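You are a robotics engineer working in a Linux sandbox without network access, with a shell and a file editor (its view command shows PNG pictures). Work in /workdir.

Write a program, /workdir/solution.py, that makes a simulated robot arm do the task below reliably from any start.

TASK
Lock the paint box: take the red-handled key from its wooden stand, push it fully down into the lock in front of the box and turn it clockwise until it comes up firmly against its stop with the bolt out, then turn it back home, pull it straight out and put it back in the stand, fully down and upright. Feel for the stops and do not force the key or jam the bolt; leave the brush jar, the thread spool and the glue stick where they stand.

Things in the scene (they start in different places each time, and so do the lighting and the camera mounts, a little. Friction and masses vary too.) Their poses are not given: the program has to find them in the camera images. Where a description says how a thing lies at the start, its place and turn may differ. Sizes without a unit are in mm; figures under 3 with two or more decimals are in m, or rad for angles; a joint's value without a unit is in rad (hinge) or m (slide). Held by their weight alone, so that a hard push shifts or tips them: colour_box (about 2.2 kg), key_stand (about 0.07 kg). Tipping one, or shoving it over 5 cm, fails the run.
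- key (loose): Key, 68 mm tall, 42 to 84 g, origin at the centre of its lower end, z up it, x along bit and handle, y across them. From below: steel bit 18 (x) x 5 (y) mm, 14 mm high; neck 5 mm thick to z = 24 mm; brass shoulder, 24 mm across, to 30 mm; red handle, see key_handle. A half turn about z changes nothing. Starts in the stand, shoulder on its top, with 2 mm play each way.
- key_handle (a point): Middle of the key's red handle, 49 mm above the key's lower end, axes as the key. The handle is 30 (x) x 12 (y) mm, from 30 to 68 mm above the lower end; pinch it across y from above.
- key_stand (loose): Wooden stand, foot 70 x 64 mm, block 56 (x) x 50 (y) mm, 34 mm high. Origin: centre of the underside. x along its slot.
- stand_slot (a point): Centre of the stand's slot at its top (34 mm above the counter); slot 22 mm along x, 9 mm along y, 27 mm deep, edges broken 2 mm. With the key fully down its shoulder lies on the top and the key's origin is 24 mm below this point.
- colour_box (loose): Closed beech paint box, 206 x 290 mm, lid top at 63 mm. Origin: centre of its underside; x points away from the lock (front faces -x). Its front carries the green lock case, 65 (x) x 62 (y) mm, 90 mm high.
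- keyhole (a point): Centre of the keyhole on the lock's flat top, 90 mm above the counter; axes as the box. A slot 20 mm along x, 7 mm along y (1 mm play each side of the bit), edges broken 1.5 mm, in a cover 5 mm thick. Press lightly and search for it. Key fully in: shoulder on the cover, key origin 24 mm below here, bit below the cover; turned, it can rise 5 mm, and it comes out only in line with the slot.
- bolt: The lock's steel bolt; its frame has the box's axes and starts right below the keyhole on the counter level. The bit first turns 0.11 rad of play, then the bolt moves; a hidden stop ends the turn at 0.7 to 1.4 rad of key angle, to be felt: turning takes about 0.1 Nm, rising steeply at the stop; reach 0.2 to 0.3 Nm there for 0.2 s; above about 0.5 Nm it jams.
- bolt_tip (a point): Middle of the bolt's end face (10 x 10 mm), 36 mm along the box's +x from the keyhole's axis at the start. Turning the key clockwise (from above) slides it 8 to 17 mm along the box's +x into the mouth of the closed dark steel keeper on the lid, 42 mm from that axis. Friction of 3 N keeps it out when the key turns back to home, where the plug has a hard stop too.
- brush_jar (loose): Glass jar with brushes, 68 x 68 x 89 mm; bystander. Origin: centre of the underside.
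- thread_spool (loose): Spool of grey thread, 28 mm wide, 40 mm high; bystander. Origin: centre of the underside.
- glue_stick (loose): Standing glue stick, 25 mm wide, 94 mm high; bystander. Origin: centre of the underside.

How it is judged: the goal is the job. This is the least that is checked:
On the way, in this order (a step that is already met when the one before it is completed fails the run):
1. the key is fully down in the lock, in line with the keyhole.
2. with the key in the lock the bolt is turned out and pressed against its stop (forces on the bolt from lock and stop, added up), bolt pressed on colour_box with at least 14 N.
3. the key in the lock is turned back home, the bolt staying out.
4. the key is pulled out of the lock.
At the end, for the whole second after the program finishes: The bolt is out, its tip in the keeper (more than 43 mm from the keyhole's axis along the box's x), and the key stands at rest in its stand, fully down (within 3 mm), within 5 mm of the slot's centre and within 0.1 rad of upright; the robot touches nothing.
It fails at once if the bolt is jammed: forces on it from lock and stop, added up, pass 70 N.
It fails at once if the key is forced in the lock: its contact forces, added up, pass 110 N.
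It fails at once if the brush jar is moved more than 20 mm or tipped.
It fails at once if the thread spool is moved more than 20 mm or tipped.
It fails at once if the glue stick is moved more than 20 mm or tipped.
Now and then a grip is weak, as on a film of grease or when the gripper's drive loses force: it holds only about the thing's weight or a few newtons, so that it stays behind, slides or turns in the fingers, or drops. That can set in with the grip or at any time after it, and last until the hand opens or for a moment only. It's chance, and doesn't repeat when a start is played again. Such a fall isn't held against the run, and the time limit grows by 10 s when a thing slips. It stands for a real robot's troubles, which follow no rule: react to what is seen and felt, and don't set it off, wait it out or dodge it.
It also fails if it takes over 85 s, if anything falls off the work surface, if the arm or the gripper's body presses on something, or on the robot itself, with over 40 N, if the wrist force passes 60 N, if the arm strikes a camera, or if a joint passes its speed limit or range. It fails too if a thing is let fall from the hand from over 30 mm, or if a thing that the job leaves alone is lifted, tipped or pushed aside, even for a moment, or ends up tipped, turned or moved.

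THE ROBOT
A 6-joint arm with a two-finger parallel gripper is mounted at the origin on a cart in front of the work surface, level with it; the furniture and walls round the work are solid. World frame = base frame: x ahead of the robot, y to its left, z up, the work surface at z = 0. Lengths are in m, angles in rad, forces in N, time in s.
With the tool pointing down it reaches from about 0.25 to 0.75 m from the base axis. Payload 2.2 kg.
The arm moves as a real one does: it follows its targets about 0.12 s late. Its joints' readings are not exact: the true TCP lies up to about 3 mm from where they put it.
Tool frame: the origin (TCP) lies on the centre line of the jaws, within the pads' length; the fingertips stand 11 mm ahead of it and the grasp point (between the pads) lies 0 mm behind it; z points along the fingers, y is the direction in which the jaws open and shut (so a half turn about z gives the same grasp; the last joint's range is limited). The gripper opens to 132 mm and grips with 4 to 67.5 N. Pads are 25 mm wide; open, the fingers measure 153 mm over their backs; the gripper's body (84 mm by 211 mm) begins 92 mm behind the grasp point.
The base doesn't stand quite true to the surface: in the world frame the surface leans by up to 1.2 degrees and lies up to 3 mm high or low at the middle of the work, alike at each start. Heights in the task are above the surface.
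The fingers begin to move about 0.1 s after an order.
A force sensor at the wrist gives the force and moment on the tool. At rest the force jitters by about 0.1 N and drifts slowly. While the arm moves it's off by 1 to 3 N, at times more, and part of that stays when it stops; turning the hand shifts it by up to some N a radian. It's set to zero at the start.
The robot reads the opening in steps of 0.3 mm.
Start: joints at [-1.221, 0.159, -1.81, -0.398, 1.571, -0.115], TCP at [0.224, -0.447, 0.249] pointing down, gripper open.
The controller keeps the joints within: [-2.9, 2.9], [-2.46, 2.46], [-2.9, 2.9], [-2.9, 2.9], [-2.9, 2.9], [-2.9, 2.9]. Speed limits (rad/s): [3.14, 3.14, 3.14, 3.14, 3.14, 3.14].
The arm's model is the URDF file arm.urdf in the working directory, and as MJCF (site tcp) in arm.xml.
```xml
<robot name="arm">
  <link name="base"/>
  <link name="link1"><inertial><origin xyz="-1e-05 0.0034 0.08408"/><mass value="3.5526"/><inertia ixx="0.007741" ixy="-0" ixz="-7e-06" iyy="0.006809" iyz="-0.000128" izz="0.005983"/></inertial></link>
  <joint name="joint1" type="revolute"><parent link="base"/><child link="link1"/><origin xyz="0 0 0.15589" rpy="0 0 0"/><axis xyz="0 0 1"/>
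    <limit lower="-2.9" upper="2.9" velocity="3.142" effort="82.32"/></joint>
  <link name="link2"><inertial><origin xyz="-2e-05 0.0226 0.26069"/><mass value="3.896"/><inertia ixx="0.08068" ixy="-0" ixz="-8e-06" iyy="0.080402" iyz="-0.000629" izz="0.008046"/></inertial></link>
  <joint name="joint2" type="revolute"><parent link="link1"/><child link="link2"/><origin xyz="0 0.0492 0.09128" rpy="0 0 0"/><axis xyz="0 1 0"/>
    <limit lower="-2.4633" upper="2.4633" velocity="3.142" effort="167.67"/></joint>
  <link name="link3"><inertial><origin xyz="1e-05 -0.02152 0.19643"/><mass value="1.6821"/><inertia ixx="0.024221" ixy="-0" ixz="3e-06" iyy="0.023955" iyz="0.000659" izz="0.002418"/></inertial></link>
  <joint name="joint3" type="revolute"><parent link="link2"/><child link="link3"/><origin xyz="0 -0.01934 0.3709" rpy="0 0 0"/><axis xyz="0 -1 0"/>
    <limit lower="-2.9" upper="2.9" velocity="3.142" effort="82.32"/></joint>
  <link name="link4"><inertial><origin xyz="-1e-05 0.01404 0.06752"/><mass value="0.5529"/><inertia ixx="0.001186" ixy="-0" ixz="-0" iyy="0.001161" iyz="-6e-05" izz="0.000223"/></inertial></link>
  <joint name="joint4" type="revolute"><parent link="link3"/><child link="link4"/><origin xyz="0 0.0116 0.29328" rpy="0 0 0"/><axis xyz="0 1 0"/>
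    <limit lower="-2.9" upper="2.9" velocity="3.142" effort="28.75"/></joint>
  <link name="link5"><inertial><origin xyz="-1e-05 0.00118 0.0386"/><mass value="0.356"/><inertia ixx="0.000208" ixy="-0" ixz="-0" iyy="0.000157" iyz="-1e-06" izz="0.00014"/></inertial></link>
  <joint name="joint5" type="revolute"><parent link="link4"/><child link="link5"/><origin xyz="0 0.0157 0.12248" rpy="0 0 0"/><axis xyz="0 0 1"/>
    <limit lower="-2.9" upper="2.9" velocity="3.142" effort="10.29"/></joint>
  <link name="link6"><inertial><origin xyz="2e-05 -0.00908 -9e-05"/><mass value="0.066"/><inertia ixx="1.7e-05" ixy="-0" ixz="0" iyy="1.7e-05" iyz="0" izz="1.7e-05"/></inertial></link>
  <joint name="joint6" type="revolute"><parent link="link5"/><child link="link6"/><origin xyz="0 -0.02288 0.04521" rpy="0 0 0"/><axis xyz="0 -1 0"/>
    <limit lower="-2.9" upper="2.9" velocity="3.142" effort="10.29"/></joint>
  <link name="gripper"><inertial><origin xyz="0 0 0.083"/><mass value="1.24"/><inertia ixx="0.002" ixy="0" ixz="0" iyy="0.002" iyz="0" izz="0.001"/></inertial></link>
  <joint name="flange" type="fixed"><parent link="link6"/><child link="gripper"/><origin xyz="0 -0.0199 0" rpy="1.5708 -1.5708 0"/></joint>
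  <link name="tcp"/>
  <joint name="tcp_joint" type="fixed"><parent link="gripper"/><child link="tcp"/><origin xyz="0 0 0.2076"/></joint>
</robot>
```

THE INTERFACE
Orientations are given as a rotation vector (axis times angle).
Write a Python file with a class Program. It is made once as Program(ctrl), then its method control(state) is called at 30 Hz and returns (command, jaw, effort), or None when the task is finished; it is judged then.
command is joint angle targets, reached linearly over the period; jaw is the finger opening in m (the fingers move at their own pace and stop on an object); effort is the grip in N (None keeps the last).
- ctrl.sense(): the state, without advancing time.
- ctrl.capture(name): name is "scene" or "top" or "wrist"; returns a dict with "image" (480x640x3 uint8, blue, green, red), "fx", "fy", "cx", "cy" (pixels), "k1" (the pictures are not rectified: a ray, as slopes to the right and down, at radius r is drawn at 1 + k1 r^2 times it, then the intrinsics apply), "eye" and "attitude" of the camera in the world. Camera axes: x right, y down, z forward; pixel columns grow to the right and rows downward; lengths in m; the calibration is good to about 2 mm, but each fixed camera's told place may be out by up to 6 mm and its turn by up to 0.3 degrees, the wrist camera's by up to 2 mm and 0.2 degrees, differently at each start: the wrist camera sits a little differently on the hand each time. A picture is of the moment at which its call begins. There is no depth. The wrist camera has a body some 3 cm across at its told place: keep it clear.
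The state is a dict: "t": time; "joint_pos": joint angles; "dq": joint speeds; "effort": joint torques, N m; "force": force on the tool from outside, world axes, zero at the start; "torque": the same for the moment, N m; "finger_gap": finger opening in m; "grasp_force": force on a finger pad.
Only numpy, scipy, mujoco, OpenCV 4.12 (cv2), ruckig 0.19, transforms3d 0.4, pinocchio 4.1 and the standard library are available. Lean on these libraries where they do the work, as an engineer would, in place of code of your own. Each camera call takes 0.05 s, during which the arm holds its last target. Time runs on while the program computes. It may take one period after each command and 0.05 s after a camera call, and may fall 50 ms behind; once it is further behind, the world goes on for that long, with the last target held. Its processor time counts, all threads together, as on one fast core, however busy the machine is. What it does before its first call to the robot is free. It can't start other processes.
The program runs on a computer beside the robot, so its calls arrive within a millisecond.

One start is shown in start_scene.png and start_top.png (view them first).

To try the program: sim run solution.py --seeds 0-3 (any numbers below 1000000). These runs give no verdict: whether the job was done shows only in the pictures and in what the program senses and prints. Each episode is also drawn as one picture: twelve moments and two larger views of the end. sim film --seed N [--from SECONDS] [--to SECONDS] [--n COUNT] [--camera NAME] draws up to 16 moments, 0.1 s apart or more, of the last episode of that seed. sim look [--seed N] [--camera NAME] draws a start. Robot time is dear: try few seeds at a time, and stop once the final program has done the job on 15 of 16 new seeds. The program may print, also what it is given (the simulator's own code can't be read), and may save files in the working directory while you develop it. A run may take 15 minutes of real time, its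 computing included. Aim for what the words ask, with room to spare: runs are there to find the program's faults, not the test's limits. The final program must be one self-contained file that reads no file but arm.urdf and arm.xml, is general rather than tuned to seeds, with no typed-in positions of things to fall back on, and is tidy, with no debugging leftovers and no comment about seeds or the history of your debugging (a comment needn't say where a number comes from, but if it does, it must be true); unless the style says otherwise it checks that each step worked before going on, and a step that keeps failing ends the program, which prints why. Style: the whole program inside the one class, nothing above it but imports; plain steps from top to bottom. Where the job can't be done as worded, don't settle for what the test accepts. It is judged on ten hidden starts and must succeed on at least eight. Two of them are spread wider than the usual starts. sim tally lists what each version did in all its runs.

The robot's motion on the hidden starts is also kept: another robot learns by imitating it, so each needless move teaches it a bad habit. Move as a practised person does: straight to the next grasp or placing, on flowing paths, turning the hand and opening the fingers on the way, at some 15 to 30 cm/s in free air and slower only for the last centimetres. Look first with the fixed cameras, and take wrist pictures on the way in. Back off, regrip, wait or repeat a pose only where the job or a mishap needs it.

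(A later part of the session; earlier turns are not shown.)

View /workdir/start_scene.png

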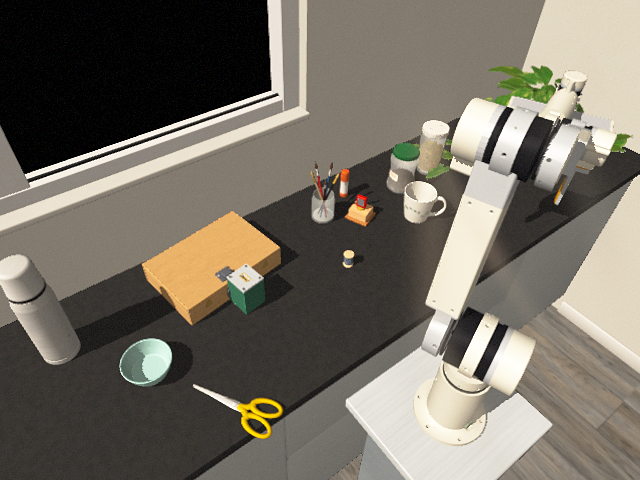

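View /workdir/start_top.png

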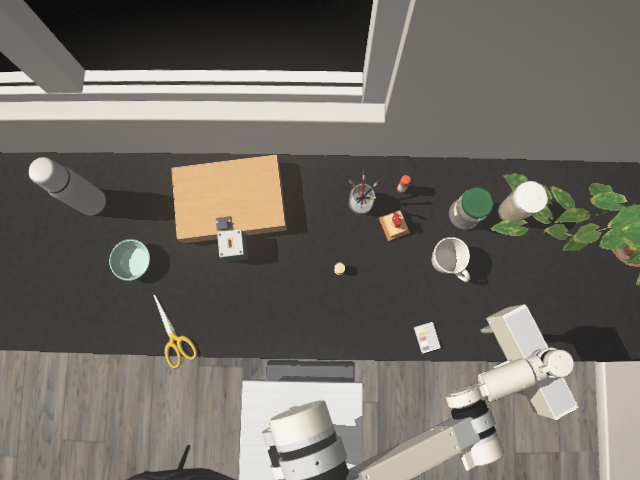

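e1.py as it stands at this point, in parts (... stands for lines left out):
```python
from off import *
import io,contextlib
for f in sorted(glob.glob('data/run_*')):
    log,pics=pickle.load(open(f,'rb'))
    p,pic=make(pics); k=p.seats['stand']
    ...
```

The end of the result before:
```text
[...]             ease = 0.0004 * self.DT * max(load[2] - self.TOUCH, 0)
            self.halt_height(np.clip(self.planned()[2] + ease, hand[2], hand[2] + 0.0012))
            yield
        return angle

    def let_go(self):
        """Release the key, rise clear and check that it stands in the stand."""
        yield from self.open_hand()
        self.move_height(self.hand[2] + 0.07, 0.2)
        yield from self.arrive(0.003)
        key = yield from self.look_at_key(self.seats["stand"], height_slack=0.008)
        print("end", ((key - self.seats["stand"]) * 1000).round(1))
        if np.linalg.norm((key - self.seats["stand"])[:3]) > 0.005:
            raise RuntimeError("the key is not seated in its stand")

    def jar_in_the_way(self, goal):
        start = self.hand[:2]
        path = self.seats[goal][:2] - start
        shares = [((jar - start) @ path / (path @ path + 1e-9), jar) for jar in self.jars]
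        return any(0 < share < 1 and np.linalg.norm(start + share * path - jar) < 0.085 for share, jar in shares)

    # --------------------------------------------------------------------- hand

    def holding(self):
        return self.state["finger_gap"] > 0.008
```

```bash
cd /workdir; cp solution.py old/v3.py; cat > solution.py <<'E'
import itertools
from collections import deque

import cv2
import mujoco
import numpy as np
from ruckig import ControlInterface, InputParameter, OutputParameter, Ruckig, Synchronization
from scipy.optimize import least_squares
from scipy.spatial.transform import Rotation


class Program:
    """Locks the paint box and puts the key back in its stand; job() lists the steps.

    Steps are generators: each yield is one control period. A pose is
    (x, y, z, yaw, pitch); the hand's is that of the TCP, with pitch 0 pointing down.
    The pose of a seat ("stand" or "lock") is that of a key fully down in it.
    self.held is where the key is in the hand: (x, z, pitch) from the TCP.
    """

    DT = 1 / 30
    TRIES = 4

    # Sizes of things, m.
    SEAT_DEPTH = 0.024
    STAND_TOP = 0.034
    LOCK_TOP = 0.090
    BOX_TOP = 0.063
    BRUSH_TOP = 0.20
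    BOX_TO_KEYHOLE = 0.138
    SCREWS = np.array([(x, y, 0.0245) for x in (0.026, -0.026) for y in (0.0245, -0.0245)])
    SCREW_RADIUS = 0.0032
    HANDLE_MIDDLE = 0.049
    HANDLE_ROUNDING = 0.0028
    LYING_HEIGHT = 0.009  # of the handle's middle when the key lies flat
    LYING_PITCH = -1.72

    # The hand: heights over the key's lower end or the counter, m; openings, m; grip, N.
    GRIP_HEIGHT = 0.048
    HOVER = 0.125
    OVER_ALL = 0.27
    OPEN = 0.044
    GRIP = 30.0
    LEAN = -1.0  # pitch for taking a lying key so that it can be stood up
    LEVER = 0.25  # from the wrist sensor to the key's bit

    # Feeling: forces, N; moments, N m.
    TOUCH = 3.0
    BUMP = 9.0
    STUCK = 20.0
    STOP_MOMENT = 0.26
    HOME_MOMENT = 0.16
    STOP_STIFFNESS = 3.3  # N m/rad, through the pads
    LAG = 0.17  # s from an order until its effect is sensed

    # Spots round a slot at which the key is tried, m.
    SEARCH = 0.001 * np.array([(0, 0), (0, 0), (2.5, 0), (-2.5, 0), (0, 2.5), (0, -2.5),
                               (3, 3), (3, -3), (-3, -3), (-3, 3), (5, 0), (-5, 0)])

    # Seeing: a colour score, misfits in pixels, and the directions in which outlines are measured.
    COLOURED = 32
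    GOOD_FIT = 0.7
    MOVED = 1.5
    SIDES = np.array([(np.cos(k * np.pi / 16), np.sin(k * np.pi / 16)) for k in range(32)])

    def __init__(self, ctrl):
        self.ctrl = ctrl
        self.model = mujoco.MjModel.from_xml_path("arm.xml")
        self.data = mujoco.MjData(self.model)
        self.handle = self.corners((-0.01205, 0.01205), (-0.0031, 0.0031), (0.03295, 0.06505))
        self.handle_sideways = self.handle[:, [1, 0, 2]]
        self.stand_shape = np.vstack([self.corners((-0.035, 0.035), (-0.032, 0.032), (-0.010, -0.004)),
                                      self.corners((-0.028, 0.028), (-0.025, 0.025), (self.SEAT_DEPTH,))])
        self.seats = {}
        self.twist = 0.0  # from the key's yaw to the hand's: a quarter turn in a sideways grip
        self.loads = deque(maxlen=6)
        self.tare = np.zeros(6)
        self.steps = self.job()

    def control(self, state):
        self.state = state
        self.hand = self.pose_of(*self.tcp(state["joint_pos"]))
        self.loads.append(np.r_[state["force"], state["torque"]])
        try:
            next(self.steps)
        except StopIteration:
            return None
        except RuntimeError as reason:
            print(f"Stopped at {state['t']:.1f} s: {reason}.")
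            return None
        return self.next_joints(), self.jaw, self.GRIP

    # ------------------------------------------------------------------ the job

    def job(self):
        self.start_motion()
        self.calibrate_wrist_camera()
        self.survey()
        yield from self.reach_for_key()
        yield from self.move_key("stand", "lock")
        yield from self.turn_to_stop()
        yield from self.turn_home()
        yield from self.move_key("lock", "stand")
        yield from self.let_go()
        print("The box is locked and the key is back in its stand.")

    def reach_for_key(self):
        """Swing over the key, looking at it on the way in, and grip it."""
        key = self.seats["stand"]
        self.jaw = self.OPEN
        self.move_across(key)
        self.move_height(key[2] + self.HOVER, 0.08)
        yield from self.expect(lambda: self.way_left() < 0.06, "the hand does not reach the stand")
        key = yield from self.look_at_key(key, height_slack=0.003)
        self.move_across(key)
        yield from self.expect(lambda: self.way_left() < 0.015, "the hand does not reach the stand")
        self.move_height(key[2] + self.GRIP_HEIGHT, 0.15)
        yield from self.expect(lambda: self.hand[2] < key[2] + 0.105, "the hand does not come down")
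        key = self.refine_key(key, height_slack=0.004)
        self.seats["stand"] = yield from self.grip_key(key, height_slack=0.004)

    def look_at_key(self, guess, height_slack):
        """Find the upright key, looking again as the hand settles if a picture is unclear."""
        for attempt in range(self.TRIES):
            key = self.find_handle(self.picture(), guess, height_slack + 0.002 * attempt)
            if key is not None:
                return key
            yield
            yield from self.wait_for(self.at_rest, 0.4)
        raise RuntimeError("the key is not standing where it should be")

    def grip_key(self, key, height_slack):
        """Come down on the upright key and close on its handle; returns the key's pose."""
        self.twist = 0.0
        for _ in range(self.TRIES):
            self.move_across(key)
            self.move_height(key[2] + self.GRIP_HEIGHT, 0.10)
            yield from self.arrive(0.002)
            self.jaw = 0.0
            yield
            key = self.refine_key(key, height_slack)
            if (yield from self.wait_for(self.gripping, 0.8)):
                yield
                self.note_grip(self.picture(), key)
                return key
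            yield from self.open_hand()
            key = yield from self.look_at_key(key, 0.0)
        raise RuntimeError("the fingers get no firm grip on the key")

    def regrip(self, name):
        """Let go of the key where it sits and take it afresh."""
        print(f"Taking the key again in the {name}.")
        yield from self.open_hand()
        key = yield from self.look_at_key(np.r_[self.seats[name][:3], self.hand[3], 0], 0.0)
        key = yield from self.grip_key(key, 0.0)
        self.seats[name][:2] = key[:2]

    def move_key(self, source, goal):
        """Take the key from one seat to the other; if it slips as it is drawn, put it back first."""
        for _ in range(2 * self.TRIES):
            if self.slipped or not self.gripping():
                yield from self.regrip(source)
            if (yield from self.pull_out(source)):
                source = goal
                seated = (yield from self.carry(goal)) and (yield from self.push_in(goal))
            else:
                seated = self.holding() and (yield from self.push_in(source))
            if not seated:
                source = yield from self.retrieve(source)
            if source == goal:
                return
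        raise RuntimeError(f"the key keeps slipping on its way to the {goal}")

    def pull_out(self, source):
        """Draw the key straight up; true if it came along, firmly held."""
        tare, start = self.load(), self.planned()[2]
        while self.key_in_hand()[2] < self.seats[source][2] + self.SEAT_DEPTH + 0.002 and not self.slipped:
            self.climb(np.interp(self.planned()[2] - start, [0.001, 0.008], [0.02, 0.10]))
            yield
            self.slipped = not self.gripping() or self.loads[-1][2] < tare[2] - self.STUCK
        if not self.slipped:
            self.check_grip(self.picture())
        if self.slipped:
            self.halt_height(self.hand[2])
            yield from self.wait_for(self.at_rest, 1.0)
            self.check_grip(self.picture())
        return not self.slipped

    def carry(self, goal):
        """Swing the key over a seat, looking at both on the way in; false if it is lost."""
        height = self.OVER_ALL if self.jar_in_the_way(goal) else self.LOCK_TOP + 0.035 + self.GRIP_HEIGHT
        self.move_height(height, 0.2)
        yield from self.expect(lambda: self.planned()[2] > height - 0.08, "the hand does not rise")
        self.move_across(self.hand_for(self.seats[goal]))
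        views = []
        for distance in (0.06, 0.004):
            yield from self.expect(lambda: self.way_left() < distance or not self.holding(),
                                   f"the hand does not reach the {goal}")
            if not self.holding():
                return False
            self.aim(goal, views)
            self.move_height(self.hand_for(self.seats[goal])[2] + self.SEAT_DEPTH + 0.012, 0.12)
            yield
        return True

    def aim(self, goal, views):
        """Look at a seat and at the key in the hand, and line the two up."""
        view = self.picture()
        find = self.find_lock if goal == "lock" else self.find_stand
        self.seats[goal] = find(view, self.seats[goal], views)
        self.check_grip(view)
        self.move_across(self.hand_for(self.seats[goal]))

    def push_in(self, goal):
        """Lower the key until its shoulder is felt on the seat; false if it is lost.

        A key that lands beside the slot is lifted a little and tried at the next spot.
        """
        for spot in self.SEARCH:
            seat = self.seats[goal].copy()
            seat[:3] = self.placed(np.r_[spot, 0], seat)
            yield from self.lower_into(seat)
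            if not self.holding():
                return False
            self.check_grip(self.picture())
            height = self.key_in_hand()[2]
            if height < seat[2] + 0.005:
                self.seats[goal][:3] = *seat[:2], seat[2] if self.slipped else height
                return True
            self.move_height(max(self.hand_for(seat)[2] + self.SEAT_DEPTH, self.hand[2]) + 0.006, 0.06)
            yield from self.expect(lambda: self.hand[2] > self.target()[2] - 0.002, "the key is stuck")
            self.aim(goal, [])
        raise RuntimeError(f"the key does not go into the {goal}")

    def lower_into(self, seat):
        """One guarded descent: slow at the slot's mouth and again at the bottom."""
        tare, patience = self.load(), 1.5
        while self.holding():
            seated, key = self.hand_for(seat), self.key_in_hand()
            to_go = self.planned()[2] - seated[2]
            speed = np.interp(to_go, [0.003, 0.008, 0.017, 0.021, 0.028, 0.07], [0.008, 0.045, 0.045, 0.016, 0.016, 0.15])
            above = key[2] > seat[2] + self.SEAT_DEPTH + 0.003
            if self.loads[-1][2] - tare[2] > (self.BUMP if above else self.TOUCH) or to_go < -0.004:
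                break
            if above:
                tare = self.tare = self.load()
                lined_up = np.linalg.norm(key[:2] - seat[:2]) < 0.0015 and np.abs(key[3:] - seat[3:]).max() < 0.04
                if to_go < self.SEAT_DEPTH + 0.006 and not lined_up and patience > 0:
                    speed, patience = 0.0, patience - self.DT
            else:
                self.give_way(seat)
            self.move_across(seated)
            self.climb(-speed)
            yield
        self.halt_height(self.hand[2] + 0.0004)
        yield

    def give_way(self, seat):
        """Shift a seat's place towards where it pushes the key; the wrist moment tells that best."""
        moment = (self.loads[-1] - self.tare)[3:5]
        push = np.array([-moment[1], moment[0]]) / self.LEVER
        seat[:2] += (push - np.clip(push, -self.TOUCH, self.TOUCH)) * 0.0005 * self.DT

    def turn_to_stop(self):
        """Turn clockwise and hold the bolt firmly against its stop."""
        angle = yield from self.turn_until_felt(1, self.STOP_MOMENT, hold=0.4, free_until=0.6, limit=1.65)
        if angle < 0.6:
            raise RuntimeError(f"the key binds after only {angle:.2f} rad")
        print(f"The bolt is against its stop at {angle:.2f} rad.")

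    def turn_home(self):
        """Turn back to the plug's home stop, then take up the play to line up with the keyhole."""
        angle = yield from self.turn_until_felt(-1, self.HOME_MOMENT, hold=0.06, free_until=0.0, limit=-0.4)
        if angle > 0.05:
            raise RuntimeError(f"the key binds {angle:.2f} rad short of home")
        self.move_across(self.hand_for(self.seats["lock"]))
        yield from self.expect(lambda: abs(self.hand[3] - self.seats["lock"][3]) < 0.04,
                               "the key does not line up with the keyhole")

    def turn_until_felt(self, way, moment, hold, free_until, limit):
        """Turn the key (way 1 is clockwise) until a moment has been held; returns its angle.

        Past the free stretch, or when the key goes stiff, the target leads the hand
        only by as much as would wind a stop up to that moment.
        """
        seat, speed, held_for, regrips = self.seats["lock"], 0.0, 0.0, 0
        deadline = self.state["t"] + 25
        while held_for < hold:
            if self.slipped or not self.gripping():
                regrips += 1
                if regrips > self.TRIES:
                    raise RuntimeError("the key keeps slipping while it is turned")
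                yield from self.regrip("lock")
                speed = held_for = 0.0
            angle = seat[3] - self.hand[3]
            if way * (angle - limit) > 0 or self.state["t"] > deadline:
                raise RuntimeError(f"no stop was felt by {angle:.2f} rad")
            load = self.loads[-1] - self.tare
            felt = way * load[5]
            held_for = held_for + self.DT if felt > 0.86 * moment else 0.0
            wanted = (moment - felt) / self.STOP_STIFFNESS / self.LAG
            if felt < 0.75 * moment:
                wanted = max(wanted, min(0.8, 3 * way * (free_until - angle) + 0.2))
            speed = min(wanted, speed + 4 * self.DT)
            self.give_way(seat)
            hand = self.hand_for(seat - [0, 0, 0, angle + way * speed * self.LAG, 0])
            self.halt_across(hand)
            ease = 0.0004 * self.DT * max(load[2] - self.TOUCH, 0)
            self.halt_height(np.clip(self.planned()[2] + ease, hand[2], hand[2] + 0.0012))
            yield
        return angle

    def let_go(self):
        """Release the key, rise clear and check that it stands in the stand."""
        seat = self.seats["stand"]
        yield from self.open_hand()
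        self.move_height(seat[2] + self.HOVER, 0.2)
        yield from self.arrive(0.003)
        key = yield from self.look_at_key(seat, height_slack=0.008)
        if np.linalg.norm(key[:2] - seat[:2]) > 0.008 or key[2] > seat[2] + 0.005:
            raise RuntimeError("the key is not seated in its stand")

    def jar_in_the_way(self, goal):
        start = self.hand[:2]
        path = self.seats[goal][:2] - start
        shares = [((jar - start) @ path / (path @ path + 1e-9), jar) for jar in self.jars]
        return any(0 < share < 1 and np.linalg.norm(start + share * path - jar) < 0.085 for share, jar in shares)

    # --------------------------------------------------- if the key is lost

    def retrieve(self, last_seat):
        """Get a lost key into a seat again, with the open hand over it; returns that seat's name."""
        print("The key has left the fingers.")
        self.move_across(self.planned() + 0.2 * np.insert(self.across.current_velocity, 2, 0))
        self.move_height(self.planned()[2], 0.2)
        yield from self.open_hand()
        if np.linalg.norm(self.hand[:2] - self.seats[last_seat][:2]) < 0.01 and self.seated_in(self.picture(), last_seat):
            return last_seat
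        places = deque([self.target()[:2], self.seats["stand"][:2], self.seats["lock"][:2]])
        for _ in range(2 * self.TRIES):
            if not places:
                break
            yield from self.travel(np.r_[places.popleft(), 0.2, 0, 0])
            view = self.picture()
            for name, seat in self.seats.items():
                if self.seated_in(view, name):
                    yield from self.travel(seat + [0, 0, self.HOVER, 0, 0])
                    return name
            key = self.find_lying_key(view)
            if key is None:
                continue
            if self.has_room(self.hand_on_lying(key, self.LEAN)):
                yield from self.stand_up(key)
            else:
                yield from self.shift_to_room(key)
            places.appendleft(self.seats["stand"][:2] if self.hand[4] > 0.1 else self.hand[:2])
        raise RuntimeError("the dropped key cannot be found lying flat or be stood up")

    def seated_in(self, view, name):
        key = self.find_handle(view, self.seats[name], 0.003)
        return key is not None and np.linalg.norm(key[:2] - self.seats[name][:2]) < 0.012

    def stand_up(self, key):
        """Take the lying key with the hand leaning one way and put it in the stand leaning the other."""
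        if not (yield from self.grip_lying(key, self.hand_on_lying(key, self.LEAN))):
            return
        seat, choices = self.seats["stand"], []
        for self.twist in (np.pi / 2, -np.pi / 2):
            choices.append((self.clearance(self.hand_for(seat), above=0.07), self.twist))
        self.twist = max(choices)[1]
        yield from self.travel(self.hand_for(seat) + [0, 0, self.SEAT_DEPTH + 0.03, 0, 0])
        if self.holding():
            self.aim("stand", [])
            yield from self.push_in("stand")
        yield from self.open_hand()

    def shift_to_room(self, key):
        """Lay the key down at the nearest place where the leaning hand has room to take it."""
        hand = self.hand_on_lying(key, 0.0)
        flip = np.pi * np.round(key[3] / np.pi)
        offsets = sorted(itertools.product(np.arange(-0.21, 0.22, 0.03), repeat=2), key=np.linalg.norm)
        for offset, yaw in itertools.product(offsets, (np.pi / 2, -np.pi / 2)):
            middle = self.placed(np.array([0, 0, self.HANDLE_MIDDLE]), key)[:2] + offset
            place = self.lying_pose(np.r_[middle, self.counter_height(middle) + self.LYING_HEIGHT, yaw])
            down = self.hand_on_lying(place, 0.0)
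            if (min(self.clearance(down), self.clearance(np.r_[place[:2], down[2:]])) > 0.02
                    and self.has_room(self.hand_on_lying(place, self.LEAN), 0.025)):
                break
        else:
            raise RuntimeError("there is no room to stand the dropped key up")
        hand[3] -= flip
        down[3] = -yaw if flip else yaw
        if (yield from self.grip_lying(key, hand)):
            yield from self.travel(down + [0, 0, 0.03, 0, 0])
            yield from self.touch_down(down[2] - 0.004)
            yield from self.open_hand()

    def grip_lying(self, key, hand):
        """Close on the lying handle across its width; true if it is firmly held."""
        yield from self.travel(hand + [0, 0, 0.04, 0, 0])
        yield from self.touch_down(hand[2])
        if self.hand[2] > hand[2] + 0.008:
            raise RuntimeError("the fingers cannot get down to the dropped key")
        closer, error = self.fit_lying(self.picture(), key, 0.004)
        self.twist, self.jaw = np.pi / 2, 0.0
        if not (yield from self.wait_for(self.gripping, 0.8)):
            yield from self.open_hand()
            return False
        yield
        self.note_grip(self.picture(), closer if error < self.GOOD_FIT else key)
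        return True

    def touch_down(self, z):
        """Sink to a height, or until something is felt."""
        tare = self.load()
        while self.planned()[2] > z and self.loads[-1][2] - tare[2] < self.TOUCH + 1:
            self.climb(-np.interp(self.planned()[2] - z, [0.008, 0.04], [0.012, 0.04]))
            yield
        self.halt_height(z if self.planned()[2] <= z else self.hand[2] + 0.001)
        yield from self.wait_for(lambda: False, 2 * self.LAG)

    def travel(self, pose):
        """Go to a pose, over everything on the counter unless it is close by."""
        if np.linalg.norm(pose[:2] - self.hand[:2]) > 0.04 or abs(pose[4] - self.hand[4]) > 0.2:
            self.move_height(self.OVER_ALL, 0.2)
            yield from self.expect(lambda: self.planned()[2] > self.OVER_ALL - 0.08, "the hand does not rise")
            self.move_across(pose)
            yield from self.expect(lambda: np.abs((pose - self.planned())[[0, 1, 3, 4]] / [1, 1, 8, 8]).max() < 0.01,
                                   "the hand does not get across")
        self.move_across(pose)
        self.move_height(pose[2], 0.2)
        yield from self.arrive(0.003)

    def hand_on_lying(self, key, pitch):
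        """The hand's pose on a lying key's handle, fingertips just clear of what it lies on."""
        middle = self.placed(np.array([0, 0, self.HANDLE_MIDDLE]), key)
        fingertips = 0.011 * np.cos(pitch) + 0.0125 * abs(np.sin(pitch))
        return np.r_[middle[:2], middle[2] - self.LYING_HEIGHT + fingertips + 0.001, key[3], pitch]

    def has_room(self, hand, margin=0.012):
        """Whether the arm can take up a pose with the hand and the wrist clear of everything."""
        if self.clearance(hand, above=hand[2] - 0.01) < margin:
            return False
        joints = self.joints
        for pose in np.linspace(self.planned(), hand, 12):
            joints = self.solve(pose, joints)
            if np.abs(joints).max() > 2.75 or np.sin(joints[4]) < 0.4:
                return False
        wrist = self.data.body("link4").xpos
        return wrist[2] > 0.12 and np.linalg.norm(wrist[:2]) > 0.2

    def clearance(self, hand, above=0.0):
        """The least distance from fingers, gripper body, wrist and camera to the things on the counter."""
        local = (self.clutter[self.clutter[:, 2] > above] - hand[:3]) @ self.rotation(hand)
        parts = [((0, 0, 0.04), (0.013, self.OPEN / 2 + 0.015, 0.051)), ((0, 0, 0.13), (0.042, 0.106, 0.038)),
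                 ((0, 0, 0.21), (0.045, 0.045, 0.05)), (self.mount_eye, (0.02, 0.02, 0.02))]
        return min(np.linalg.norm(np.maximum(np.abs(local - centre) - half, 0), axis=1).min() for centre, half in parts)

    def counter_height(self, place):
        """Height of the leaning counter, judged from the two seats."""
        stand, lock = self.seats["stand"], self.seats["lock"]
        levels = stand[2] - self.STAND_TOP, lock[2] - self.LOCK_TOP
        return np.interp(place[1], (stand[1], lock[1]), levels) + self.SEAT_DEPTH

    # ----------------------------------------------------------- hand and waiting

    def holding(self):
        return self.state["finger_gap"] > 0.008 and self.jaw == 0

    def gripping(self):
        width = 0.030 if self.twist else 0.012
        return abs(self.state["finger_gap"] - width) < 0.0015 and self.state["grasp_force"] > 0.6 * self.GRIP

    def open_hand(self):
        self.jaw = self.OPEN
        yield from self.expect(lambda: self.state["finger_gap"] > 0.9 * self.OPEN, "the fingers do not open")

    def load(self):
        return np.mean(self.loads, axis=0)

    def wait_for(self, condition, seconds):
        deadline = self.state["t"] + seconds
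        while not condition():
            if self.state["t"] > deadline:
                return False
            yield
        return True

    def expect(self, condition, complaint):
        if not (yield from self.wait_for(condition, 6.0)):
            raise RuntimeError(complaint)

    # ------------------------------------------------------------------- motion

    def start_motion(self):
        """Two online trajectories, one across the counter and one in height, blend into arcs."""
        self.joints = self.state["joint_pos"].copy()
        self.jaw = self.state["finger_gap"]
        self.heading, self.wound_up = np.zeros(6), np.zeros(6)
        self.across, self.height = InputParameter(4), InputParameter(1)
        self.across.synchronization = Synchronization.Phase
        self.across.max_velocity = [0.23, 0.25, 1.2, 0.8]
        self.across.max_acceleration = [0.6, 0.6, 5.0, 2.5]
        self.across.max_jerk = [4.0, 4.0, 60.0, 15.0]
        self.height.max_acceleration, self.height.max_jerk = [0.7], [8.0]
        self.halt_across(self.hand)
        self.halt_height(self.hand[2])
        self.planners = [(Ruckig(4, self.DT), self.across, OutputParameter(4)),
                         (Ruckig(1, self.DT), self.height, OutputParameter(1))]

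    def move_across(self, pose):
        self.across.target_position = pose[[0, 1, 3, 4]]

    def move_height(self, z, speed):
        self.height.control_interface = ControlInterface.Position
        self.height.target_position, self.height.target_velocity, self.height.max_velocity = [z], [0.0], [speed]

    def climb(self, speed):
        self.height.control_interface = ControlInterface.Velocity
        self.height.target_velocity = [speed]

    def halt_across(self, pose):
        self.move_across(pose)
        self.across.current_position = self.across.target_position
        self.across.current_velocity = self.across.current_acceleration = [0.0] * 4

    def halt_height(self, z):
        self.move_height(z, 0.1)
        self.height.current_position = [z]
        self.height.current_velocity = self.height.current_acceleration = [0.0]

    def planned(self):
        return np.insert(self.across.current_position, 2, self.height.current_position)

    def target(self):
        return np.insert(self.across.target_position, 2, self.height.target_position)

    def way_left(self):
        return np.linalg.norm((self.target() - self.planned())[:2])

    def at_rest(self):
        return np.abs(self.state["dq"]).max() < 0.02

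    def arrive(self, tolerance):
        """Wait until the hand is at its target; after a second at rest, twice the tolerance will do."""
        def within(limit):
            error = self.target() - self.hand
            return np.linalg.norm(error[:3]) < limit and np.abs(error[3:]).max() < 10 * limit

        yield from self.expect(lambda: within(2 * tolerance), "the arm does not reach its target")
        yield from self.wait_for(lambda: within(tolerance), 1.0)

    def next_joints(self):
        for planner, now, after in self.planners:
            planner.update(now, after)
            after.pass_to_input(now)
        before, self.joints = self.joints, self.solve(self.planned(), self.joints)
        # A joint that reverses sticks until its servo has wound up against friction:
        # a short lead in the new direction keeps the hand on its line.
        self.heading = np.clip(self.heading + (self.joints - before) / 0.0003, -1, 1)
        lead = self.heading - self.wound_up
        self.wound_up += lead * self.DT / 0.2
        return self.joints + lead * [0.004, 0.0055, 0.004, 0.0045, 0.0, 0.004]

    def tcp(self, joints):
        self.data.qpos[:] = joints
        mujoco.mj_kinematics(self.model, self.data)
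        return self.data.site_xpos[0].copy(), self.data.site_xmat[0].reshape(3, 3) * [1, -1, -1]

    def solve(self, pose, joints):
        jacobian = np.zeros((6, 6))
        for _ in range(3):
            position, axes = self.tcp(joints)
            mujoco.mj_comPos(self.model, self.data)
            mujoco.mj_jacSite(self.model, self.data, jacobian[:3], jacobian[3:], 0)
            error = np.r_[pose[:3] - position, Rotation.from_matrix(self.rotation(pose) @ axes.T).as_rotvec()]
            joints = joints + np.linalg.solve(jacobian, error)
        return joints

    # ----------------------------------------------------------------- geometry

    @staticmethod
    def corners(xs, ys, zs):
        return np.array(list(itertools.product(xs, ys, zs)), dtype=float)

    @staticmethod
    def rotation(pose):
        (cy, cp), (sy, sp) = np.cos(pose[3:]), np.sin(pose[3:])
        return np.array([[cy * cp, -sy, cy * sp], [sy * cp, cy, sy * sp], [-sp, 0, cp]])

    @staticmethod
    def pose_of(position, axes):
        return np.r_[position, np.arctan2(-axes[0, 1], axes[1, 1]), np.arctan2(-axes[2, 0], axes[2, 2])]

    def placed(self, points, pose):
        return points @ self.rotation(pose).T + pose[:3]

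    def key_in_hand(self):
        x, z, pitch = self.held
        return np.r_[self.placed(np.array([x, 0, z]), self.hand), self.hand[3:] + [-self.twist, pitch]]

    def hand_for(self, key):
        """The hand's pose that gives the held key this pose."""
        x, z, pitch = self.held
        hand = key + [0, 0, 0, self.twist, -pitch]
        return np.r_[self.placed(np.array([-x, 0, -z]), hand), hand[3:]]

    def lying_pose(self, middle):
        """Pose of a key lying flat, from its handle's middle and the yaw towards its bit."""
        pose = np.r_[middle, self.LYING_PITCH]
        return np.r_[self.placed(np.array([0, 0, -self.HANDLE_MIDDLE]), pose), pose[3:]]

    # ------------------------------------------------------------------ cameras

    def picture(self, camera="wrist"):
        view = self.ctrl.capture(camera)
        view["axes"] = Rotation.from_rotvec(view["attitude"]).as_matrix()
        view["gap"] = self.state["finger_gap"]
        if camera == "wrist":
            view["eye"] = view["eye"] + view["axes"] @ self.eye_error
        return view

    def from_hand(self, view):
        """A wrist picture with its camera placed in the hand's frame."""
        return dict(view, eye=self.mount_eye, axes=self.mount_axes)

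    @staticmethod
    def project(view, points):
        local = (points - view["eye"]) @ view["axes"]
        x, y = local[..., 0] / local[..., 2], local[..., 1] / local[..., 2]
        stretch = 1 + view["k1"] * (x * x + y * y)
        return np.stack([x * stretch * view["fx"] + view["cx"], y * stretch * view["fy"] + view["cy"]], axis=-1)

    @staticmethod
    def slopes(view, pixels):
        matrix = np.array([[view["fx"], 0, view["cx"]], [0, view["fy"], view["cy"]], [0, 0, 1]])
        pixels = np.asarray(pixels, dtype=float).reshape(-1, 1, 2)
        return cv2.undistortPoints(pixels, matrix, np.array([view["k1"], 0, 0, 0]))[:, 0]

    def on_level(self, view, pixels, z):
        rays = np.insert(self.slopes(view, pixels), 2, 1, axis=1) @ view["axes"].T
        return view["eye"] + rays * (z - view["eye"][2]) / rays[:, 2:]

    def clear_of_fingers(self, view, pixels):
        """Which pixels of a wrist picture the fingers cannot hide."""
        clear = np.ones(len(pixels), dtype=bool)
        inner = view["gap"] / 2 - 0.002
        for side in (-1, 1):
            finger = np.vstack([self.corners((-0.016, 0.016), (side * inner, side * (inner + 0.014)), (-0.013,)),
                                self.corners((-0.016, 0.016), (side * inner, side * (inner + 0.027)), (0.08,))])
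            hull = cv2.convexHull(self.project(self.from_hand(view), finger).astype(np.float32))
            clear &= [cv2.pointPolygonTest(hull, tuple(pixel), False) < 0 for pixel in pixels]
        return clear

    @staticmethod
    def redness(b, g, r):
        """Near zero for wood, brass, grey and glare; well over COLOURED for the handle."""
        return r - 2 * g + b

    @staticmethod
    def pad_colour(b, g, r):
        return 100 * ((r > 1.6 * b) & (g > 1.25 * b) & (g > 0.55 * r)).astype(np.float32)

    def patches(self, view, mask, z):
        """Each patch of a mask as a rectangle on a level: centre, length, width, yaw of its length."""
        found = []
        for edge in cv2.findContours(mask.astype(np.uint8), cv2.RETR_EXTERNAL, cv2.CHAIN_APPROX_SIMPLE)[0]:
            centre, (length, width), degrees = cv2.minAreaRect(self.on_level(view, edge, z)[:, :2].astype(np.float32))
            yaw = np.radians(degrees) + (np.pi / 2 if width > length else 0)
            found.append((np.array(centre), max(length, width), min(length, width), yaw))
        return found

    def outline(self, view, points, colour, margin):
        """How far the largest patch of a colour near these points reaches along each of SIDES, or None."""
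        pixels = self.project(view, points)
        low = np.clip(pixels.min(0) - margin, 0, [640, 480]).astype(int)
        high = np.clip(pixels.max(0) + margin, 0, [640, 480]).astype(int)
        if (high - low).min() < 5:
            return None
        crop = cv2.resize(view["image"][low[1]:high[1], low[0]:high[0]], None, fx=3, fy=3)
        score = colour(*cv2.split(crop.astype(np.float32)))
        mask = cv2.morphologyEx((score > self.COLOURED).astype(np.uint8), cv2.MORPH_OPEN, np.ones((3, 3)))
        count, labels, stats, _ = cv2.connectedComponentsWithStats(mask)
        if count < 2 or stats[1:, cv2.CC_STAT_AREA].max() < 500:
            return None
        patch = labels == 1 + stats[1:, cv2.CC_STAT_AREA].argmax()
        patch &= score > 0.45 * cv2.dilate(score, np.ones((9, 9)))
        edges, _ = cv2.findContours(patch.astype(np.uint8), cv2.RETR_EXTERNAL, cv2.CHAIN_APPROX_SIMPLE)
        edge = (np.vstack(edges)[:, 0] - 1) / 3 + low
        return (self.slopes(view, edge) @ self.SIDES.T).max(0) * view["fx"] + 1 / 6

    def silhouette(self, view, points, rounding=HANDLE_ROUNDING):
        """The same measure, in pixels, for the rounded hull of these points."""
        local = (points - view["eye"]) @ view["axes"]
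        return ((local[:, :2] @ self.SIDES.T + rounding) / local[:, 2:]).max(0) * view["fx"]

    @staticmethod
    def fit(misfit, guess, slack):
        """Robust least squares within guess +- slack; returns the values and the typical misfit."""
        result = least_squares(lambda share: misfit(guess + share * slack), np.zeros(len(guess)), bounds=(-1, 1),
                               loss="soft_l1", f_scale=0.4, ftol=1e-4, max_nfev=25)
        return guess + result.x * slack, np.median(np.abs(result.fun))

    def fit_pose(self, misfit, guess, height_slack):
        """Fit a pose's position and yaw, keeping its pitch."""
        return self.fit(misfit, guess, [0.03, 0.03, height_slack, 0.6, 0.0])

    # --------------------------------------------------------------- perception

    def calibrate_wrist_camera(self):
        """Find where the wrist camera really sits from the finger pads in its picture."""
        self.eye_error = np.zeros(3)
        view = self.picture()
        position, axes = self.tcp(self.state["joint_pos"])
        self.mount_eye, self.mount_axes = axes.T @ (view["eye"] - position), axes.T @ view["axes"]
        view, half = self.from_hand(view), view["gap"] / 2
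        pads = [self.corners((-0.01135, 0.01135), (side * half, side * (half + 0.003)), (-0.0107, 0.0486))
                for side in (-1, 1)]
        seen = [self.outline(view, pad, self.pad_colour, 15) for pad in pads]
        if any(reach is None for reach in seen):
            return
        eye, error = self.fit(lambda eye: np.concatenate(
            [self.silhouette(dict(view, eye=eye), pad, 0.0) - reach for pad, reach in zip(pads, seen)]),
            self.mount_eye, 0.004)
        if error < self.GOOD_FIT:
            self.eye_error, self.mount_eye = self.mount_axes.T @ (eye - self.mount_eye), eye

    def survey(self):
        """Find the lock, the key and what stands about, roughly, in the top camera's picture."""
        view = self.picture("top")
        b, g, r = cv2.split(view["image"].astype(np.float32))
        wood = (r > 1.3 * b) & (r > 110) & (g > 0.6 * r)

        lids = self.patches(view, cv2.morphologyEx(wood.astype(np.uint8), cv2.MORPH_OPEN, np.ones((7, 7))), self.BOX_TOP)
        lids = [lid for lid in lids if abs(lid[1] - 0.290) < 0.04 and abs(lid[2] - 0.206) < 0.04]
        if not lids:
            raise RuntimeError("the paint box is not in view")
        centre, _, _, yaw = lids[0]
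        yaw = yaw % np.pi - np.pi / 2
        keyhole = centre - self.BOX_TO_KEYHOLE * np.array([np.cos(yaw), np.sin(yaw)])
        self.seats["lock"] = np.r_[keyhole, self.LOCK_TOP - self.SEAT_DEPTH, yaw, 0]

        z = self.STAND_TOP - self.SEAT_DEPTH
        red = (self.redness(b, g, r) > 1.5 * self.COLOURED) & (cv2.blur(wood.astype(np.float32), (25, 25)) > 0.15)
        handles = self.patches(view, red, z + 0.06)
        if not handles:
            raise RuntimeError("the key is not in view")
        centre, _, _, yaw = min(handles, key=lambda patch: abs(patch[1] - 0.030) + 2 * abs(patch[2] - 0.013))
        self.seats["stand"] = np.r_[centre, z, (yaw + np.pi / 2) % np.pi - np.pi / 2, 0]

        grey = np.minimum(r, b)
        u, v = self.project(view, np.linspace(self.seats["stand"][:3], self.seats["lock"][:3], 40)).astype(int).T
        counter = np.median(grey[v, u])
        pale = cv2.morphologyEx(((grey > 1.3 * counter) & ~wood).astype(np.uint8), cv2.MORPH_CLOSE, np.ones((9, 9)))
        broad = cv2.morphologyEx(pale, cv2.MORPH_OPEN, cv2.getStructuringElement(cv2.MORPH_ELLIPSE, (17, 17)))
        self.jars = [centre for centre, length, _, _ in self.patches(view, broad, 0.045)
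                     if length < 0.13 and np.linalg.norm(centre - keyhole) > 0.05]

        # Things as columns of points: wood as high as the box, the rest as high as the glue stick.
        columns = []
        for mask, top in ((wood, self.BOX_TOP), (~wood & (np.maximum(r, g) > 1.6 * counter), 0.095)):
            points = self.on_level(view, 3 * np.argwhere(mask[::3, ::3])[:, ::-1], 0.055)
            points = points[np.linalg.norm(points[:, :2] - (keyhole + self.seats["stand"][:2]) / 2, axis=1) < 0.5]
            columns += [np.insert(points[:, :2], 2, top * share, axis=1) for share in (0.3, 0.65, 1.0)]
        columns += [self.corners(x + np.linspace(-0.04, 0.04, 5), y + np.linspace(-0.04, 0.04, 5),
                                 np.linspace(0.1, self.BRUSH_TOP, 5)) for x, y in self.jars]
        self.clutter = np.vstack(columns)

    def find_handle(self, view, guess, height_slack):
        """The upright key's pose from the outline of its red handle, or None."""
        seen = self.outline(view, self.placed(self.handle, guess), self.redness, 35)
        if seen is None:
            return None
        shown = np.ones(len(seen), dtype=bool)
        for _ in range(2):
            key, error = self.fit_pose(lambda pose: (self.silhouette(view, self.placed(self.handle, pose)) - seen)[shown],
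                                       guess, height_slack)
            pixels = self.project(view, self.placed(self.handle, key))
            shown = self.clear_of_fingers(view, pixels[(pixels @ self.SIDES.T).argmax(0)] + 6 * self.SIDES)
            if shown.all() or shown.sum() < 12:
                break
        return key if error < self.GOOD_FIT else None

    def refine_key(self, guess, height_slack):
        key = self.find_handle(self.picture(), guess, height_slack)
        return guess if key is None else key

    def find_stand(self, view, guess, views):
        """The stand's seat from the edges of its outline against the counter; the guess if unclear."""
        blue, _, red = cv2.split(view["image"].astype(np.float32))
        woodiness = np.minimum(red, 200) + red - blue
        seat = guess
        for reach in (14, 4):
            corners = self.project(view, self.placed(self.stand_shape, seat)).astype(np.float32)
            starts = self.stand_shape[cv2.convexHull(corners, returnPoints=False)[:, 0]]
            sides = np.roll(starts, -1, axis=0) - starts
            counts = (np.linalg.norm(sides, axis=1) / 0.004).astype(int)
            points = np.vstack([np.linspace(a, a + side, n + 2)[1:-1] for a, side, n in zip(starts, sides, counts)])
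            pixels = self.project(view, self.placed(points, seat))
            along = self.project(view, self.placed(points + 0.01 * np.repeat(sides, counts, axis=0), seat)) - pixels
            outward = along[:, ::-1] * [1, -1] / np.linalg.norm(along, axis=1, keepdims=True)
            steps = np.arange(-reach - 1, reach + 1.1, 0.25)
            lines = (pixels[:, None] + steps[:, None] * outward[:, None]).astype(np.float32)
            profile = cv2.remap(woodiness, lines, None, cv2.INTER_LINEAR, borderMode=cv2.BORDER_REPLICATE)
            drop = profile[:, :-8] - profile[:, 8:]
            edges = pixels + steps[4 + drop.argmax(1), None] * outward
            good = (drop.max(1) > 40) & self.clear_of_fingers(view, edges)
            if good.sum() < 25:
                return guess
            seen = views + [(view, points[good], edges[good], outward[good])]
            seat, error = self.fit_pose(lambda pose: np.concatenate(
                [((self.project(v, self.placed(p, pose)) - e) * n).sum(1) for v, p, e, n in seen]), seat, 0.0)
        if error > 2 * self.GOOD_FIT:
            return guess
        views[:] = seen
        return seat

    def find_lock(self, view, guess, views):
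        """The lock's seat from its cover's screws, dark discs in a flattened picture; the guess if unclear."""
        step, half, reach = 0.0005, 106, 42
        grid = np.arange(-half, half + 1) * step
        level = np.stack(np.broadcast_arrays(grid[None], grid[:, None], self.SCREWS[0, 2]), axis=-1)
        pixels = self.project(view, self.placed(level.reshape(-1, 3), guess)).reshape(len(grid), -1, 2).astype(np.float32)
        grey = cv2.cvtColor(view["image"], cv2.COLOR_BGR2GRAY).astype(np.float32)
        flat = np.log(cv2.remap(grey, pixels, None, cv2.INTER_LINEAR) + 10)
        gx, gy = cv2.Sobel(flat, -1, 1, 0), cv2.Sobel(flat, -1, 0, 1)
        strength = np.hypot(gx, gy) + 0.4
        y, x = np.mgrid[-10:11, -10:11]
        radius = np.hypot(x, y) + 1e-9
        ring = np.exp(-0.5 * ((radius * step - self.SCREW_RADIUS) / 0.0004) ** 2)
        ring /= ring.sum() * radius
        score = cv2.filter2D(gx / strength, -1, ring * x) + cv2.filter2D(gy / strength, -1, ring * y)
        spots = np.round(self.SCREWS[:, :2] / step).astype(int) + half
        near = cv2.dilate(score, np.ones((5, 5)))
        total = sum(near[v - reach:v + reach + 1, u - reach:u + reach + 1] for u, v in spots)
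        seen = list(views)
        for screw, (u, v) in zip(self.SCREWS, spots + cv2.minMaxLoc(total)[3] - reach):
            _, peak, _, (du, dv) = cv2.minMaxLoc(score[v - 5:v + 6, u - 5:u + 6])
            around = np.s_[v + dv - 7:v + dv - 2, u + du - 7:u + du - 2]
            if peak > 0.45:
                weight = np.maximum(score[around] - 0.6 * peak, 0)
                seen.append((view, screw, np.tensordot(weight, pixels[around], 2) / weight.sum()))
        if len(seen) < len(views) + 2:
            return guess
        seat, error = self.fit_pose(lambda pose: np.concatenate(
            [self.project(v, self.placed(screw, pose)) - pixel for v, screw, pixel in seen]),
            guess, 0.008 if len(seen) > 2 else 0.0)
        if error > self.GOOD_FIT:
            return guess
        views[:] = seen
        return seat

    def find_lying_key(self, view):
        """The pose of the key lying flat on the counter or the lid, or None."""
        image, fits = view["image"].astype(np.float32), []
        red = self.redness(*cv2.split(image)) > self.COLOURED
        for level in (0.0, self.BOX_TOP):
            for centre, length, width, yaw in self.patches(view, red, level + self.LYING_HEIGHT):
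                if abs(length - 0.040) < 0.009 and abs(width - 0.032) < 0.009:
                    z = self.counter_height(centre) + level + self.LYING_HEIGHT
                    for turn in np.arange(4) * np.pi / 2:
                        key, error = self.fit_lying(view, self.lying_pose(np.r_[centre, z, yaw + turn]), 0.002)
                        fits.append((error + 20 / (10 + self.stem_contrast(view, image, key)), error, key))
        fits = [fit for fit in fits if fit[1] < self.GOOD_FIT]
        if not fits:
            return None
        key = min(fits, key=lambda fit: fit[0])[2]
        key[3] = (key[3] + np.pi) % (2 * np.pi) - np.pi
        return key

    def fit_lying(self, view, guess, height_slack):
        seen = self.outline(view, self.placed(self.handle_sideways, guess), self.redness, 20)
        if seen is None:
            return guess, np.inf
        return self.fit_pose(lambda pose: self.silhouette(view, self.placed(self.handle_sideways, pose)) - seen,
                             guess, height_slack)

    def stem_contrast(self, view, image, key):
        """How much a lying key's shoulder and bit stand out from the ground beside them."""
        stem = np.vstack([self.corners((0.011,), (-0.003, 0, 0.003), (0.027,)), self.corners((0,), (-0.005, 0, 0.005), (0.007,))])
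        ground = self.corners((-0.010,), (-0.022, 0.022), (0.0, 0.01, 0.02))
        pixels = self.project(view, self.placed(np.vstack([stem, ground]), key))
        colours = cv2.remap(image, pixels[None].astype(np.float32), None, cv2.INTER_LINEAR, borderMode=cv2.BORDER_REPLICATE)[0]
        colours = 255 * colours / (colours.sum(1, keepdims=True) + 60)
        return np.abs(colours[:len(stem)] - np.median(colours[len(stem):], axis=0)).sum(1).mean()

    def held_misfit(self, view, held, seen):
        """Misfit of the gripped handle's outline, along the sides that no finger hides."""
        shape = self.placed(self.handle_sideways if self.twist else self.handle, np.array([held[0], 0, held[1], 0, held[2]]))
        return (self.silhouette(self.from_hand(view), shape) - seen)[self.SIDES[:, 0] < 0.1]

    def held_outline(self, view):
        between_fingers = self.corners((-0.03, 0.03), (-view["gap"] / 2, view["gap"] / 2), (-0.05, 0.03))
        return self.outline(self.from_hand(view), between_fingers, self.redness, 8)

    def note_grip(self, view, key):
        """Remember how the key sits in the hand and how that looks."""
        x, _, z = self.rotation(self.hand).T @ (key[:3] - self.hand[:3])
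        self.held, self.slipped = np.array([x, z, key[4] - self.hand[4]]), False
        seen = self.held_outline(view)
        if seen is None:
            raise RuntimeError("what the fingers hold is not the key's handle")
        self.held_bias = self.held_misfit(view, self.held, seen)

    def check_grip(self, view):
        """See whether the key has moved in the fingers, and if so where it is now."""
        seen = self.held_outline(view)
        if seen is None or not self.holding():
            self.slipped = True
        elif np.abs(self.held_misfit(view, self.held, seen) - self.held_bias).max() > self.MOVED:
            self.slipped = True
            self.held, _ = self.fit(lambda held: np.r_[self.held_misfit(view, held, seen) - self.held_bias,
                                                       3 * (held[2] - self.held[2])], self.held, [0.07, 0.04, 1.0])
E
cat > wrap.txt <<'E'


import pickle as _pk, time as _tm
_Base = Program
class _Ctl:
    def __init__(s, c, pics): s.c, s.pics = c, pics
    def sense(s): return s.c.sense()
    def capture(s, n):
        st = s.c.sense(); v = s.c.capture(n); s.pics.append(dict(v, st=st, name=n)); return v
class Program(_Base):
    def __init__(s, ctrl):
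        np.set_printoptions(suppress=True, linewidth=170)
        s._log, s._pics, s._errs = [], [], []
        _Base.__init__(s, _Ctl(ctrl, s._pics))
    def _save(s):
        n = 'data/run_%d.pkl' % (_tm.time_ns() // 1000 % 10**10)
        T = np.array([l['torque'][2] for l in s._log] + [0]) - s.tare[5]
        print('LOG', n, 'Mz max %.3f min %.3f, s over 0.2: %.2f' % (T.max(), T.min(), (T > .2).sum() / 30), 'fits', ' '.join(s._errs))
        _pk.dump((s._log, s._pics), open(n, 'wb'))
    def fit(s, *a):
        r = _Base.fit(*a); s._errs.append('%.2f' % r[1]); return r
    def check_grip(s, v):
        h = s.held.copy(); _Base.check_grip(s, v)
        if (h != s.held).any(): print(' SLIP %.1f' % s.state['t'], (h * 1e3).round(1), (s.held * 1e3).round(1))
    def lower_into(s, seat):
        a = seat.copy(); yield from _Base.lower_into(s, seat)
        print(' lowered %.1f' % s.state['t'], (a * 1e3).round(1), ((s.key_in_hand() - a) * 1e3).round(1))
    def find_lying_key(s, v):
        k = _Base.find_lying_key(s, v); s._errs = []; print(' lying %.1f' % s.state['t'], k if k is None else (k * 1e3).round(1)); return k
    def jar_in_the_way(s, g):
        r = _Base.jar_in_the_way(s, g)
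        if r: print(' HIGH route')
        return r
    def control(s, st):
        try: r = _Base.control(s, st)
        except Exception:
            s._save(); raise
        if r is None or st['t'] > 84 or np.linalg.norm(st['force']) > 45:
            s._save(); return None
        s._log.append(dict(st, cmd=s.planned(), hand=s.hand, qc=r[0], jaw=r[1]))
        return r
E
cat > e3.py <<'E'
from off import *
for f in sorted(glob.glob('data/run_*'))+sorted(glob.glob('old/run_*'))[2:]:
    log,pics=pickle.load(open(f,'rb'))
    t=time.process_time(); p,pic=make(pics); t1=time.process_time()-t
    if f[-14:] in open('o.txt').read():
        t=time.process_time(); k=p.find_lying_key(pic(len(pics)-3)); p.start_motion()
        print('lying',(k*1e3).round(),p.has_room(p.hand_on_lying(k,p.LEAN)),round(p.clearance(p.hand_on_lying(k,p.LEAN)),3),round(time.process_time()-t,2),len(p.clutter),(p.find_lying_key(pic(len(pics)-2))*1e3).round())
    elif len(pics)>12:
        o=1 if 'old' in f else 0; V=[]; L=p.seats['lock']; print(round(t1,3),(L*1e3).round(1),end=' ')
        for i in (7+o,8+o):
            v=pic(i); t=time.process_time(); L=p.find_lock(v,L,V); print((L*1e3).round(1),len(V),round(time.process_time()-t,3),end=' ')
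        print()
E
python e3.py
```

```text
lying [  506.   -13.    17. -1603. -1720.] False 0.0 0.13 16402 [  506.   -13.    17. -1605. -1720.]
lying [  435.   -59.    18.  -501. -1720.] False 0.0 0.16 17033 [  435.   -59.    18.  -492. -1720.]
lying [  463.   -21.    14. -1130. -1720.] False 0.001 0.12 15741 [  464.   -21.    18. -1138. -1720.]
lying [  458.    -8.    15.  -928. -1720.] False 0.0 0.12 14732 [  458.    -8.    18.  -925. -1720.]
0.041 [ 433.6  200.    66.  -104.8    0. ] [ 433.   198.7   63.6 -107.5    0. ] 4 0.027 [ 433.3  198.5   64.  -106.8    0. ] 6 0.02 
0.04 [ 458.2   56.1   66.  -131.6    0. ] [ 459.8   54.5   64.8 -137.9    0. ] 4 0.027 [ 460.1   54.1   65.6 -140.9    0. ] 7 0.027 
0.043 [401.4 180.7  66.  116.6   0. ] [403.2 183.4  62.9 113.6   0. ] 4 0.026 [403.8 182.6  64.3 110.9   0. ] 7 0.025 
0.039 [ 412.3   73.5   66.  -186.5    0. ] [ 420.    77.    61.7 -187.4    0. ] 4 0.032 [ 420.    77.    61.7 -187.4    0. ] 4 0.031 
0.043 [ 450.   165.8   66.  -130.     0. ] [ 450.   160.8   63.5 -127.8    0. ] 4 0.031 [ 450.2  160.6   64.  -127.9    0. ] 7 0.03 
0.044 [473.6 123.2  66.  -93.1   0. ] [470.4 120.2  64.2 -93.1   0. ] 4 0.034 [470.6 120.1  64.4 -94.8   0. ] 7 0.025 
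0.042 [486.7 101.1  66.  179.9   0. ] [492.6  93.9  65.4 179.4   0. ] 4 0.027 [492.8  93.8  65.5 179.3   0. ] 7 0.025 
0.046 [465.7 176.6  66.   31.8   0. ] [468.2 181.   63.6  32.7   0. ] 4 0.032 [468.6 180.6  64.3  31.9   0. ] 7 0.033 
0.05 [ 476.9  107.    66.  -170.2    0. ] [ 483.8  105.4   64.3 -165.4    0. ] 4 0.025 [ 484.2  104.9   65.2 -162.9    0. ] 7 0.029 
0.042 [ 483.   251.7   66.  -164.4    0. ] [ 478.8  248.4   62.4 -162.6    0. ] 4 0.027 [ 479.2  247.7   63.7 -164.4    0. ] 6 0.023 
0.043 [445.4 171.7  66.  -87.2   0. ] [447.4 171.9  62.3 -88.4   0. ] 4 0.031 [447.9 171.2  63.8 -88.4   0. ] 6 0.024 
0.041 [489.4 153.7  66.  -46.5   0. ] [490.2 154.2  64.1 -49.    0. ] 4 0.029 [490.4 154.2  64.1 -52.1   0. ] 7 0.033
```

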